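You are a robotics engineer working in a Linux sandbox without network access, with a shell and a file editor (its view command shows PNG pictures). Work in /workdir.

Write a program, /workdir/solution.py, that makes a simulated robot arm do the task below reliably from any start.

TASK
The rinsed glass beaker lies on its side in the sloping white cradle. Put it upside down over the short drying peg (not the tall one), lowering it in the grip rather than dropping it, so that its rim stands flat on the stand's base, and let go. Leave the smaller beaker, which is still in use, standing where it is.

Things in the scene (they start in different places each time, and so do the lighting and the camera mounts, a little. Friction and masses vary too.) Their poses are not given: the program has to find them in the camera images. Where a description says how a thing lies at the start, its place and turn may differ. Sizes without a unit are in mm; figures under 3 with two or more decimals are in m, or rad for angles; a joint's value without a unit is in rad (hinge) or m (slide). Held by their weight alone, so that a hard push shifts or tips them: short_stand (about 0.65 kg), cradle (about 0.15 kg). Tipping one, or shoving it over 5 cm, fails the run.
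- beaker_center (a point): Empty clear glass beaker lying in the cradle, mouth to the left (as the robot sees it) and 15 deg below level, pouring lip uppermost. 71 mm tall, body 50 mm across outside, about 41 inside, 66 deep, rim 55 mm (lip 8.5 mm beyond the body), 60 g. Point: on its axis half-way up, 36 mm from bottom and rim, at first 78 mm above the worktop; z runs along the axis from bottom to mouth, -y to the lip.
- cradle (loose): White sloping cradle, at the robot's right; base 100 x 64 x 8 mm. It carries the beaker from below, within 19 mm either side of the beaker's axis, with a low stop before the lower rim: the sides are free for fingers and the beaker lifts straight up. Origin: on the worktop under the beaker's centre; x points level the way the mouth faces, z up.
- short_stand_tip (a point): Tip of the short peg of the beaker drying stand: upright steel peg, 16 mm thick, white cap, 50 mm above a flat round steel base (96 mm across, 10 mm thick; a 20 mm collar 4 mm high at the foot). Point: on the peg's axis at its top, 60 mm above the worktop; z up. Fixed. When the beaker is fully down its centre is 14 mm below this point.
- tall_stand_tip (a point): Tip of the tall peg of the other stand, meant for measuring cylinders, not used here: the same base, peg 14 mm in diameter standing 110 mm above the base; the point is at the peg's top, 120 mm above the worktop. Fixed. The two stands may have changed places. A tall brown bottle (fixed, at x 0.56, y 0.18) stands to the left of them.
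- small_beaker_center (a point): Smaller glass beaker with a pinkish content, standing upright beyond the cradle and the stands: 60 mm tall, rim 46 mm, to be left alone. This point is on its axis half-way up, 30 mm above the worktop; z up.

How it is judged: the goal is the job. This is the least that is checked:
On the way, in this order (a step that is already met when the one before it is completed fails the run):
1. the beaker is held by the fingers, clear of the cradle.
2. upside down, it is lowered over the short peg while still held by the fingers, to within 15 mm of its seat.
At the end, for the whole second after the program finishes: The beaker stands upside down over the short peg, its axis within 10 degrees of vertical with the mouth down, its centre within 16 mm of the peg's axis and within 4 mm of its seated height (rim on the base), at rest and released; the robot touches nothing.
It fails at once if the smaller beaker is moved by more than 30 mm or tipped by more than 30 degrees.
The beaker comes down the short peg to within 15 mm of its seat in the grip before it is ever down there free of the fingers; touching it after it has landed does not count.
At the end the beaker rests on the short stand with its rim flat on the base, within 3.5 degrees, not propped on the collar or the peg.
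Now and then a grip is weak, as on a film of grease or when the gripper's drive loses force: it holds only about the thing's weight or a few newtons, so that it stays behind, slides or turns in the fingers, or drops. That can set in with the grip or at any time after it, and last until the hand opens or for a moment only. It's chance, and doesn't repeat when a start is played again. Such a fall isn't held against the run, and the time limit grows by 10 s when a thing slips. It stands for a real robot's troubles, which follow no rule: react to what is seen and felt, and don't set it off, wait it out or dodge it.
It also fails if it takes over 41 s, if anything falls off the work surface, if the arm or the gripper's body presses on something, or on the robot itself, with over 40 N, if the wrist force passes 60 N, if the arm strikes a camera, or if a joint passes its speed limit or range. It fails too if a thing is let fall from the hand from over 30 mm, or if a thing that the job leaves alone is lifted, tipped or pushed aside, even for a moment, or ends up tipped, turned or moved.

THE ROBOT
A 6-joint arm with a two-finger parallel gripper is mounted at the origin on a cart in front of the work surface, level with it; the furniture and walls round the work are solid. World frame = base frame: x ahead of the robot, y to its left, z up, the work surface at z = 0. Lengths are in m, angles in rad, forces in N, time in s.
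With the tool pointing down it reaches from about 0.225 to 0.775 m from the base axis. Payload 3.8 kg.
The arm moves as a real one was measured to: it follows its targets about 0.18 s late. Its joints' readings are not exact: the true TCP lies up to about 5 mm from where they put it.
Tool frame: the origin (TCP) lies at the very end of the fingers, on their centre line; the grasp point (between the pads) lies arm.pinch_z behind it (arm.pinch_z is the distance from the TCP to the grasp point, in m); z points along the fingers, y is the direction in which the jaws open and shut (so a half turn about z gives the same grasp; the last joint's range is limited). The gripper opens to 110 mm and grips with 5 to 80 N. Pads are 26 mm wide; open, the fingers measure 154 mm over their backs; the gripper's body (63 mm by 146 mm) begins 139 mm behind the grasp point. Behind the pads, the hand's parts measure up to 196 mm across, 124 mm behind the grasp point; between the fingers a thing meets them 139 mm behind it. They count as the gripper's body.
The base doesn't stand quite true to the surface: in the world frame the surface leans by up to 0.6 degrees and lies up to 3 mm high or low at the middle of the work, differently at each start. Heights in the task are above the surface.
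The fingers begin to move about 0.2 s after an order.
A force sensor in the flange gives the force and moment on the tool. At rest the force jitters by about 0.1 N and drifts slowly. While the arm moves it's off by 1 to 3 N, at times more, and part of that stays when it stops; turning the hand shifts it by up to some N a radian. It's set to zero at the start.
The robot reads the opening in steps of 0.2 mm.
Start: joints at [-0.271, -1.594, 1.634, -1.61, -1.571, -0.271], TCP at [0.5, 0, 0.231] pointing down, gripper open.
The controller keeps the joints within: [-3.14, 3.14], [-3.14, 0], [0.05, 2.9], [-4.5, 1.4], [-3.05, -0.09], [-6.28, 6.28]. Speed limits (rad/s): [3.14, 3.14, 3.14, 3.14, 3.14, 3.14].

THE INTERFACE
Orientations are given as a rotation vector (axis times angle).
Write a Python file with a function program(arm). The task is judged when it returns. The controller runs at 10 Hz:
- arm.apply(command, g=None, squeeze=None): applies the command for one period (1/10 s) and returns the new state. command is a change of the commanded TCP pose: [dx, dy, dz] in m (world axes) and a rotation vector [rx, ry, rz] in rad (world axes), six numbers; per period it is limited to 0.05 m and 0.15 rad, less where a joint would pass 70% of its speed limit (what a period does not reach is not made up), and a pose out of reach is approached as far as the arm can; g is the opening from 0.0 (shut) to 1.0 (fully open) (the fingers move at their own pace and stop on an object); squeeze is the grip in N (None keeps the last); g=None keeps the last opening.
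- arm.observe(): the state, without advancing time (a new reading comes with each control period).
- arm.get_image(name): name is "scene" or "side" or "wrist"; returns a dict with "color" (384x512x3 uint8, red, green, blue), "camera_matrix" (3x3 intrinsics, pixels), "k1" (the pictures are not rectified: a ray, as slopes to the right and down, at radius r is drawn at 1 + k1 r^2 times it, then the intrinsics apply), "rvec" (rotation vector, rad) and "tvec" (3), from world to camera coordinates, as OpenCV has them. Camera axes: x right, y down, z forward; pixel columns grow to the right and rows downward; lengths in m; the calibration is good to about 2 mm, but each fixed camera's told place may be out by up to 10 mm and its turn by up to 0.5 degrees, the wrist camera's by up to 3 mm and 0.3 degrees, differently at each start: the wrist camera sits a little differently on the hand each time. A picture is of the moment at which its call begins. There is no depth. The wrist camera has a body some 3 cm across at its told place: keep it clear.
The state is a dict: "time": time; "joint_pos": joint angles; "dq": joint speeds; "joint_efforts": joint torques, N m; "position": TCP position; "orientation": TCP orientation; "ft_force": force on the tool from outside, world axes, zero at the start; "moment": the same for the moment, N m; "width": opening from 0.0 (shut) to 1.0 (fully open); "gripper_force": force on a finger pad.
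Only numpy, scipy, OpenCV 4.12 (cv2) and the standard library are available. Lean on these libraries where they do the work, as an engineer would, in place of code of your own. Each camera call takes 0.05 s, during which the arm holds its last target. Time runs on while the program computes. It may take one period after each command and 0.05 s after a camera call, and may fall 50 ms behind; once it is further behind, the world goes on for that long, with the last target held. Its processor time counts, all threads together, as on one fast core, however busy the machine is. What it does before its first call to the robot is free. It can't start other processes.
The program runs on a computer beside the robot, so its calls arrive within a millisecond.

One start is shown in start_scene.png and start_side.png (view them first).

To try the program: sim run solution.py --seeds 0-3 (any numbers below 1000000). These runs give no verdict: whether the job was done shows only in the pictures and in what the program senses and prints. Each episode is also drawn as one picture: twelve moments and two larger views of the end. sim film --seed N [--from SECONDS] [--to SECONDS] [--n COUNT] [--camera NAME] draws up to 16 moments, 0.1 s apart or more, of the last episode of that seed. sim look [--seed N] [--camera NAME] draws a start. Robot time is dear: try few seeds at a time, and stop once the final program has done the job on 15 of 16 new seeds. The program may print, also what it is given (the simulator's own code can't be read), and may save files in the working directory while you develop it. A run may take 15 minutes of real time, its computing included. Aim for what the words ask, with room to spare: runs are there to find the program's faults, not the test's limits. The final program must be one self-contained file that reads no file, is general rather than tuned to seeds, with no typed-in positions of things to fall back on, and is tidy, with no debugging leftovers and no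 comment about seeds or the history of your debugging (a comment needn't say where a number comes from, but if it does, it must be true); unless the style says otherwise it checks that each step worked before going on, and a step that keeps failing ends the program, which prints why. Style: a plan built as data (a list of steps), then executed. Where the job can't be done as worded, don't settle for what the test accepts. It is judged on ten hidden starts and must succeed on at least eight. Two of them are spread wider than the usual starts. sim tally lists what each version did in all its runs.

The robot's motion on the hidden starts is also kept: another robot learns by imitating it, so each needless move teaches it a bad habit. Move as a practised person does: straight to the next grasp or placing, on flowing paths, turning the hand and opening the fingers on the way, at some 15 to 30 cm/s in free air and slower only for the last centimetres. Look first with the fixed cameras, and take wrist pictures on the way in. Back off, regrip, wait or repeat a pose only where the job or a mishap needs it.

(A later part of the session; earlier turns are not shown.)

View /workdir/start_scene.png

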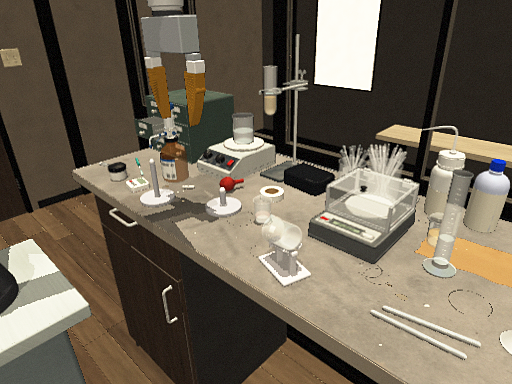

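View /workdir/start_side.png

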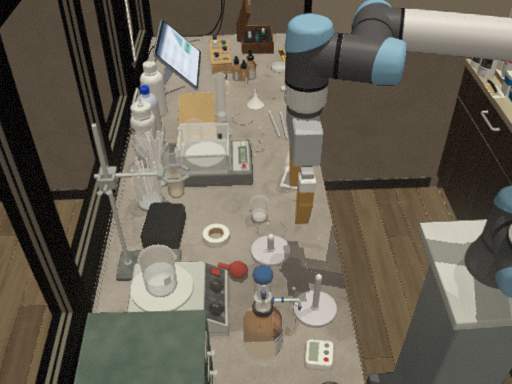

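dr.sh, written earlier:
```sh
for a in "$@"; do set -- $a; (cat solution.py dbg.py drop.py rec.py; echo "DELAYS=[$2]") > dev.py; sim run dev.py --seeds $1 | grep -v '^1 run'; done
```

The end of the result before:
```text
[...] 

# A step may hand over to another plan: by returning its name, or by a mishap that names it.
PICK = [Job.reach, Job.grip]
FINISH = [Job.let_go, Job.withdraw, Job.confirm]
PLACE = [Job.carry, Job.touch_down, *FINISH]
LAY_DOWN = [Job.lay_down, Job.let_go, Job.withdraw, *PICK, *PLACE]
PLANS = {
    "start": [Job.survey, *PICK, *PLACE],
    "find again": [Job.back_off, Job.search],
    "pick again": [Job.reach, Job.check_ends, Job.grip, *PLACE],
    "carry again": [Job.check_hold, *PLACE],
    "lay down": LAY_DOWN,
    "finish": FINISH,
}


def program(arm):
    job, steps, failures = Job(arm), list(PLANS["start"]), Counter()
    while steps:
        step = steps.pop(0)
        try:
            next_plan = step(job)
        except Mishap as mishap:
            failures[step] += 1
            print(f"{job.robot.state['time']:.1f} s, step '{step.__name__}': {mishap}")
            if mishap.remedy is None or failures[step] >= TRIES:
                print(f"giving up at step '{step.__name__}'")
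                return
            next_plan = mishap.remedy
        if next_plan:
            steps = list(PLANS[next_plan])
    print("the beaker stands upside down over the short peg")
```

```bash
cd /workdir && cat dr.sh; echo; cat d/run32.txt | cut -c1-200 | tail -80; cat drop.py; sim tally | tail -30
```

```text
for a in "$@"; do set -- $a; (cat solution.py dbg.py drop.py rec.py; echo "DELAYS=[$2]") > dev.py; sim run dev.py --seeds $1 | grep -v '^1 run'; done

8.11 see_beaker 0.032 (np.False_, [(0.27, array([ 0.4203, -0.12  ,  0.0344,  5.5129,  1.5767]))])
8.26 see_beaker 0.032 (np.False_, [(0.28, array([ 0.4237, -0.117 ,  0.0352,  5.5816,  1.5742]))])
8.41 see_beaker 0.034 (np.True_, [(0.32, array([ 0.4226, -0.117 ,  0.0347,  5.5804,  1.5735]))])
8.56 see_beaker 0.056 (np.True_, [(0.33, array([ 0.4198, -0.1211,  0.0355,  5.5153,  1.5776]))])
8.71 see_beaker 0.048 (np.True_, [(0.34, array([ 0.4188, -0.1228,  0.0358,  5.469 ,  1.5717]))])
8.86 see_beaker 0.031 (np.True_, [(0.31, array([ 0.4185, -0.1229,  0.0358,  5.4788,  1.5723]))])
9.01 see_beaker 0.056 (np.False_, [(0.3, array([ 0.4177, -0.1235,  0.036 ,  5.4906,  1.574 ]))])
9.16 see_beaker 0.052 (np.True_, [(0.32, array([ 0.4173, -0.1233,  0.0362,  5.4889,  1.5748]))])
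9.31 see_beaker 0.044 (np.True_, [(0.37, array([ 0.4167, -0.1238,  0.0364,  5.4893,  1.5771]))])
9.46 see_beaker 0.044 (np.True_, [(0.38, array([ 0.416 , -0.1239,  0.0365,  5.501 ,  1.5781]))])
9.61 see_beaker 0.044 (np.True_, [(0.38, array([ 0.4158, -0.1235,  0.0366,  5.5008,  1.5805]))])
9.76 see_beaker 0.044 (np.True_, [(0.4, array([ 0.415 , -0.1235,  0.0366,  5.5052,  1.5875]))])
9.91 see_beaker 0.044 (np.True_, [(0.35, array([ 0.4149, -0.1234,  0.0365,  5.51  ,  1.5885]))])
10.06 see_beaker 0.044 (np.True_, [(0.31, array([ 0.4144, -0.1239,  0.0365,  5.4985,  1.5914]))])
10.21 see_beaker 0.048 (np.False_, [(0.29, array([ 0.4139, -0.1236,  0.0373,  5.4996,  1.5902]))])
10.36 see_beaker 0.044 (np.True_, [(0.31, array([ 0.4146, -0.1228,  0.0374,  5.4563,  1.5736]))])
10.51 see_beaker 0.048 (np.True_, [(0.32, array([ 0.4145, -0.1225,  0.0384,  5.4821,  1.5745]))])
10.66 see_beaker 0.031 (np.True_, [(0.34, array([ 0.4145, -0.1223,  0.0387,  5.4887,  1.5722]))])
10.81 see_beaker 0.040 (np.True_, [(0.37, array([ 0.4157, -0.1209,  0.0397,  5.4962,  1.5675]))])
10.96 see_beaker 0.040 (np.True_, [(0.35, array([ 0.4156, -0.1209,  0.0401,  5.5062,  1.5736]))])
11.11 see_beaker 0.047 (np.True_, [(0.34, array([ 0.4161, -0.1203,  0.0403,  5.498 ,  1.5747]))])
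11.26 see_beaker 0.048 (np.True_, [(0.33, array([ 0.4161, -0.1207,  0.0403,  5.4905,  1.5747]))])
11.41 see_beaker 0.044 (np.True_, [(0.32, array([ 0.4158, -0.1207,  0.0403,  5.4963,  1.5737]))])
11.96 reach 1.551 (array([ 0.4129, -0.1179,  0.0453, -0.7868,  0.4601]), [0.31, 0.32, 0.3, 0.29, 0.29, 0.3, 0.25, 0.27, 0.28, 0.32, 0.33, 0.34, 0.31, 0.3, 0.32, 0.37, 0.38, 0.38, 0.4, 0.35, 0.31, 0.29
11.96 check_ends 0.004 []
12.31 see_hold 0.032 (array([ 0.0006, -0.0011,  0.0098,  1.0874]), 0.4, 0.0467, 14.9, array([ 0.2, -1.1,  0.1]))
12.46 see_hold 0.035 (array([ 0.0006, -0.0011,  0.0098,  1.0874]), 0.4, 0.0467, 15.0, array([ 0.1, -0.8, -1.6]))
12.46 see_stand 0.020 [0.4851 0.003  0.0011]
12.61 see_hold 0.048 (array([ 0.0006, -0.0011,  0.0098,  1.0874]), 0.34, 0.0467, 15.0, array([-0.4, -0.3, -2.7]))
12.61 see_stand 0.032 [0.4851 0.003  0.0011]
12.76 see_hold 0.052 (array([ 0.0006, -0.0011,  0.0098,  1.0874]), 0.37, 0.0467, 15.0, array([-1.1, -0.3, -2.2]))
12.76 see_stand 0.024 [0.4851 0.003  0.0011]
12.91 see_hold 0.048 (array([ 0.0006, -0.0011,  0.0098,  1.0874]), 0.33, 0.0467, 15.0, array([-1.6, -1.1, -2.6]))
12.91 see_stand 0.024 [0.4851 0.003  0.0011]
13.06 see_hold 0.032 (array([ 0.0018, -0.0022,  0.0122,  1.0863]), 0.37, 0.0467, 15.0, array([-0.9, -1.5, -1.3]))
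13.06 see_stand 0.020 [0.4851 0.003  0.0011]
13.21 see_hold 0.032 (array([ 0.0052, -0.0021,  0.0187,  1.087 ]), 0.37, 0.0467, 15.0, array([-0.8, -0.5, -0.3]))
13.21 see_stand 0.016 [0.4851 0.003  0.0011]
13.36 see_hold 0.060 (array([ 0.0052, -0.0021,  0.0187,  1.087 ]), 0.32, 0.0461, 26.0, array([ 0. , -1.2, -1.1]))
13.36 see_stand 0.024 [0.4851 0.003  0.0011]
13.51 see_hold 0.052 (array([ 0.0052, -0.0021,  0.0187,  1.087 ]), 0.3, 0.0461, 26.0, array([ 0.4, -2.2, -0.9]))
13.51 see_stand 0.028 [0.4851 0.003  0.0011]
13.66 see_hold 0.052 (array([ 0.0052, -0.0021,  0.0187,  1.087 ]), 0.25, 0.0461, 26.0, array([ 0. , -1.5, -1.3]))
13.66 see_stand 0.024 [0.4851 0.003  0.0011]
13.81 see_hold 0.040 (array([ 0.0052, -0.0021,  0.0187,  1.087 ]), 0.34, 0.0461, 26.0, array([ 0.8, -2.9, -1.3]))
13.81 see_stand 0.012 [0.4851 0.003  0.0011]
13.96 see_hold 0.032 (array([ 0.0041, -0.0004,  0.0166,  1.0866]), 0.34, 0.0461, 26.0, array([ 0.5, -2.9, -1.3]))
13.96 see_stand 0.016 [0.4851 0.003  0.0011]
14.11 see_hold 0.036 (array([ 0.0041, -0.0004,  0.0166,  1.0866]), 0.37, 0.0461, 26.0, array([ 0.3, -3.7, -1.5]))
14.11 see_stand 0.020 [0.4851 0.003  0.0011]
14.26 see_hold 0.028 (array([ 0.0041, -0.0004,  0.0166,  1.0866]), 0.3, 0.0461, 26.0, array([-0.2, -4.3, -0.9]))
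14.26 see_stand 0.012 [0.4851 0.003  0.0011]
14.41 see_hold 0.044 (array([ 0.0042, -0.0023,  0.0168,  1.0873]), 0.41, 0.0461, 26.0, array([-0.2, -3.5, -1.4]))
14.41 see_stand 0.032 [0.4851 0.003  0.0011]
14.56 see_hold 0.048 (array([ 0.0042, -0.0023,  0.0168,  1.0873]), 0.41, 0.0461, 26.0, array([-0.7, -4.1, -1.4]))
14.56 see_stand 0.016 [0.4821 0.0025 0.0005]
14.71 see_hold 0.048 (array([ 0.0042, -0.0023,  0.0168,  1.0873]), 0.4, 0.0461, 26.0, array([-0.2, -3.7, -1.6]))
14.71 see_stand 0.012 [0.4806 0.0025 0.0001]
14.86 see_hold 0.032 (array([ 0.0042, -0.0023,  0.0168,  1.0873]), 0.4, 0.0461, 26.0, array([-0.7, -5.3, -1.4]))
14.86 see_stand 0.008 [ 0.4799  0.0027 -0.0002]
15.01 see_hold 0.060 (array([ 0.0042, -0.0023,  0.0168,  1.0873]), 0.4, 0.0461, 26.0, array([-1.3, -3.9,  0.5]))
15.01 see_stand 0.016 [ 0.4797  0.003  -0.0005]
15.16 see_hold 0.040 (array([ 0.0042, -0.0023,  0.0168,  1.0873]), 0.4, 0.0461, 26.0, array([-1.7, -3.1, -1.1]))
15.16 see_stand 0.008 [ 0.4798  0.0033 -0.0007]
15.31 see_hold 0.056 (array([ 0.0031, -0.0028,  0.0272,  1.0952]), 0.52, 0.0461, 26.0, array([-1.6, -3.1, -1.7]))
15.31 see_stand 0.016 [ 0.4797  0.0034 -0.0006]
15.46 see_seated 0.068 (np.False_, 0.14, array([-0.0014, -0.005 , -0.0033, -0.5969,  0.0338]))
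15.46 see_hold 0.040 (array([ 0.0108, -0.0024,  0.0275,  1.0646]), 0.48, 0.0461, 25.8, array([-4.4, -1.3, 26.6]))
15.61 see_hold 0.032 (array([ 0.0135, -0.0034,  0.033 ,  1.0762]), 0.51, 0.0461, 25.9, array([-1.7, -3.3, -2.1]))
15.61 see_stand 0.008 [ 0.4797  0.0034 -0.0006]
15.76 see_hold 0.052 (array([ 0.0135, -0.0034,  0.033 ,  1.0762]), 0.52, 0.0461, 25.9, array([-1. , -3. , -1.5]))
15.76 see_stand 0.020 [ 0.4797  0.0034 -0.0006]
15.91 see_hold 0.032 (array([ 0.0135, -0.0034,  0.033 ,  1.0762]), 0.49, 0.0461, 25.9, array([-2.2, -4.5, -2.1]))
15.91 see_stand 0.012 [ 0.4797  0.0035 -0.0007]
16.16 see_seated 0.044 (np.False_, 0.19, array([ 0.0033, -0.0006,  0.0008, -2.9393,  0.0468]))
16.16 see_hold 0.036 (array([ 0.0135, -0.0034,  0.033 ,  1.0762]), 0.19, 0.0461, 25.9, array([-4.5, -6.6,  5. ]))
16.31 see_hold 0.048 (array([ 0.0135, -0.0034,  0.033 ,  1.0762]), 0.26, 0.046, 25.9, array([-1.8, -3.5, -2.3]))
16.31 see_stand 0.020 [ 0.4839  0.0083 -0.0004]
16.46 see_hold 0.040 (array([ 0.0135, -0.0034,  0.033 ,  1.0762]), 0.18, 0.046, 25.9, array([-2.3, -4.2, -2.8]))
16.46 see_stand 0.016 [ 0.4861  0.0109 -0.0004]

class _Drop:
    def __init__(s,a,delay): s.a=a; s.pinch_z=a.pinch_z; s.delay=delay; s.t0=None; s.g=1; s.observe=a.observe; s.get_image=a.get_image; s.n=0; s.z=0
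    def apply(s,c,g=None,squeeze=None):
        if g is not None: s.g=g
        st=s.a.observe()
        if s.t0 is None and st['gripper_force']>10: s.t0=st['time']
        gg=s.g
        if s.delay<0:
            if s.t0 is not None and st['time']>s.t0+1.5 and st['position'][2]<-s.delay and c[2]<0 and s.n<1: s.n+=1; gg=.48
        elif s.t0 is not None and s.delay<=st['time']-s.t0<s.delay+(.45 if s.delay==0 else .15): gg=max(gg,0.48)
        return s.a.apply(c,gg,squeeze)
_p1=program
def program(arm):
    _p1(_Drop(arm,DELAYS[0]))
versions 1-15: 30 runs
version 16, dev.py: 1 runs, on seeds 21; peak wrist force 9 N, highest fall 30 mm, largest shift of a thing to be left alone 1 mm
version 17, dev.py: 1 runs, on seeds 22; peak wrist force 4 N, highest fall 805 mm, largest shift of a thing to be left alone 1 mm
version 18, dev.py: 1 runs, on seeds 23; peak wrist force 6 N, highest fall 0 mm, largest shift of a thing to be left alone 1 mm
version 19, dev.py: 1 runs, on seeds 24; peak wrist force 11 N, highest fall 0 mm, largest shift of a thing to be left alone 2 mm
version 20, dev.py: 1 runs, on seeds 25; peak wrist force 39 N, highest fall 93 mm, largest shift of a thing to be left alone 24 mm
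version 21, dev.py: 1 runs, on seeds 26; peak wrist force 7 N, highest fall 74 mm, largest shift of a thing to be left alone 1 mm
version 22, dev.py: 1 runs, on seeds 27; peak wrist force 7 N, highest fall 0 mm, largest shift of a thing to be left alone 2 mm
version 23, dev.py: 1 runs, on seeds 28; peak wrist force 32 N, highest fall 51 mm, largest shift of a thing to be left alone 1 mm
version 24, dev.py: 1 runs, on seeds 29; peak wrist force 40 N, highest fall 48 mm, largest shift of a thing to be left alone 0 mm
version 25, dev.py: 1 runs, on seeds 29; peak wrist force 17 N, highest fall 46 mm, largest shift of a thing to be left alone 1 mm
version 26, dev.py: 1 runs, on seeds 30; peak wrist force 8 N, highest fall 1 mm, largest shift of a thing to be left alone 1 mm
version 27, dev.py: 1 runs, on seeds 31; peak wrist force 27 N, highest fall 104 mm, largest shift of a thing to be left alone 9 mm
The program as it stands hasn't run.
```

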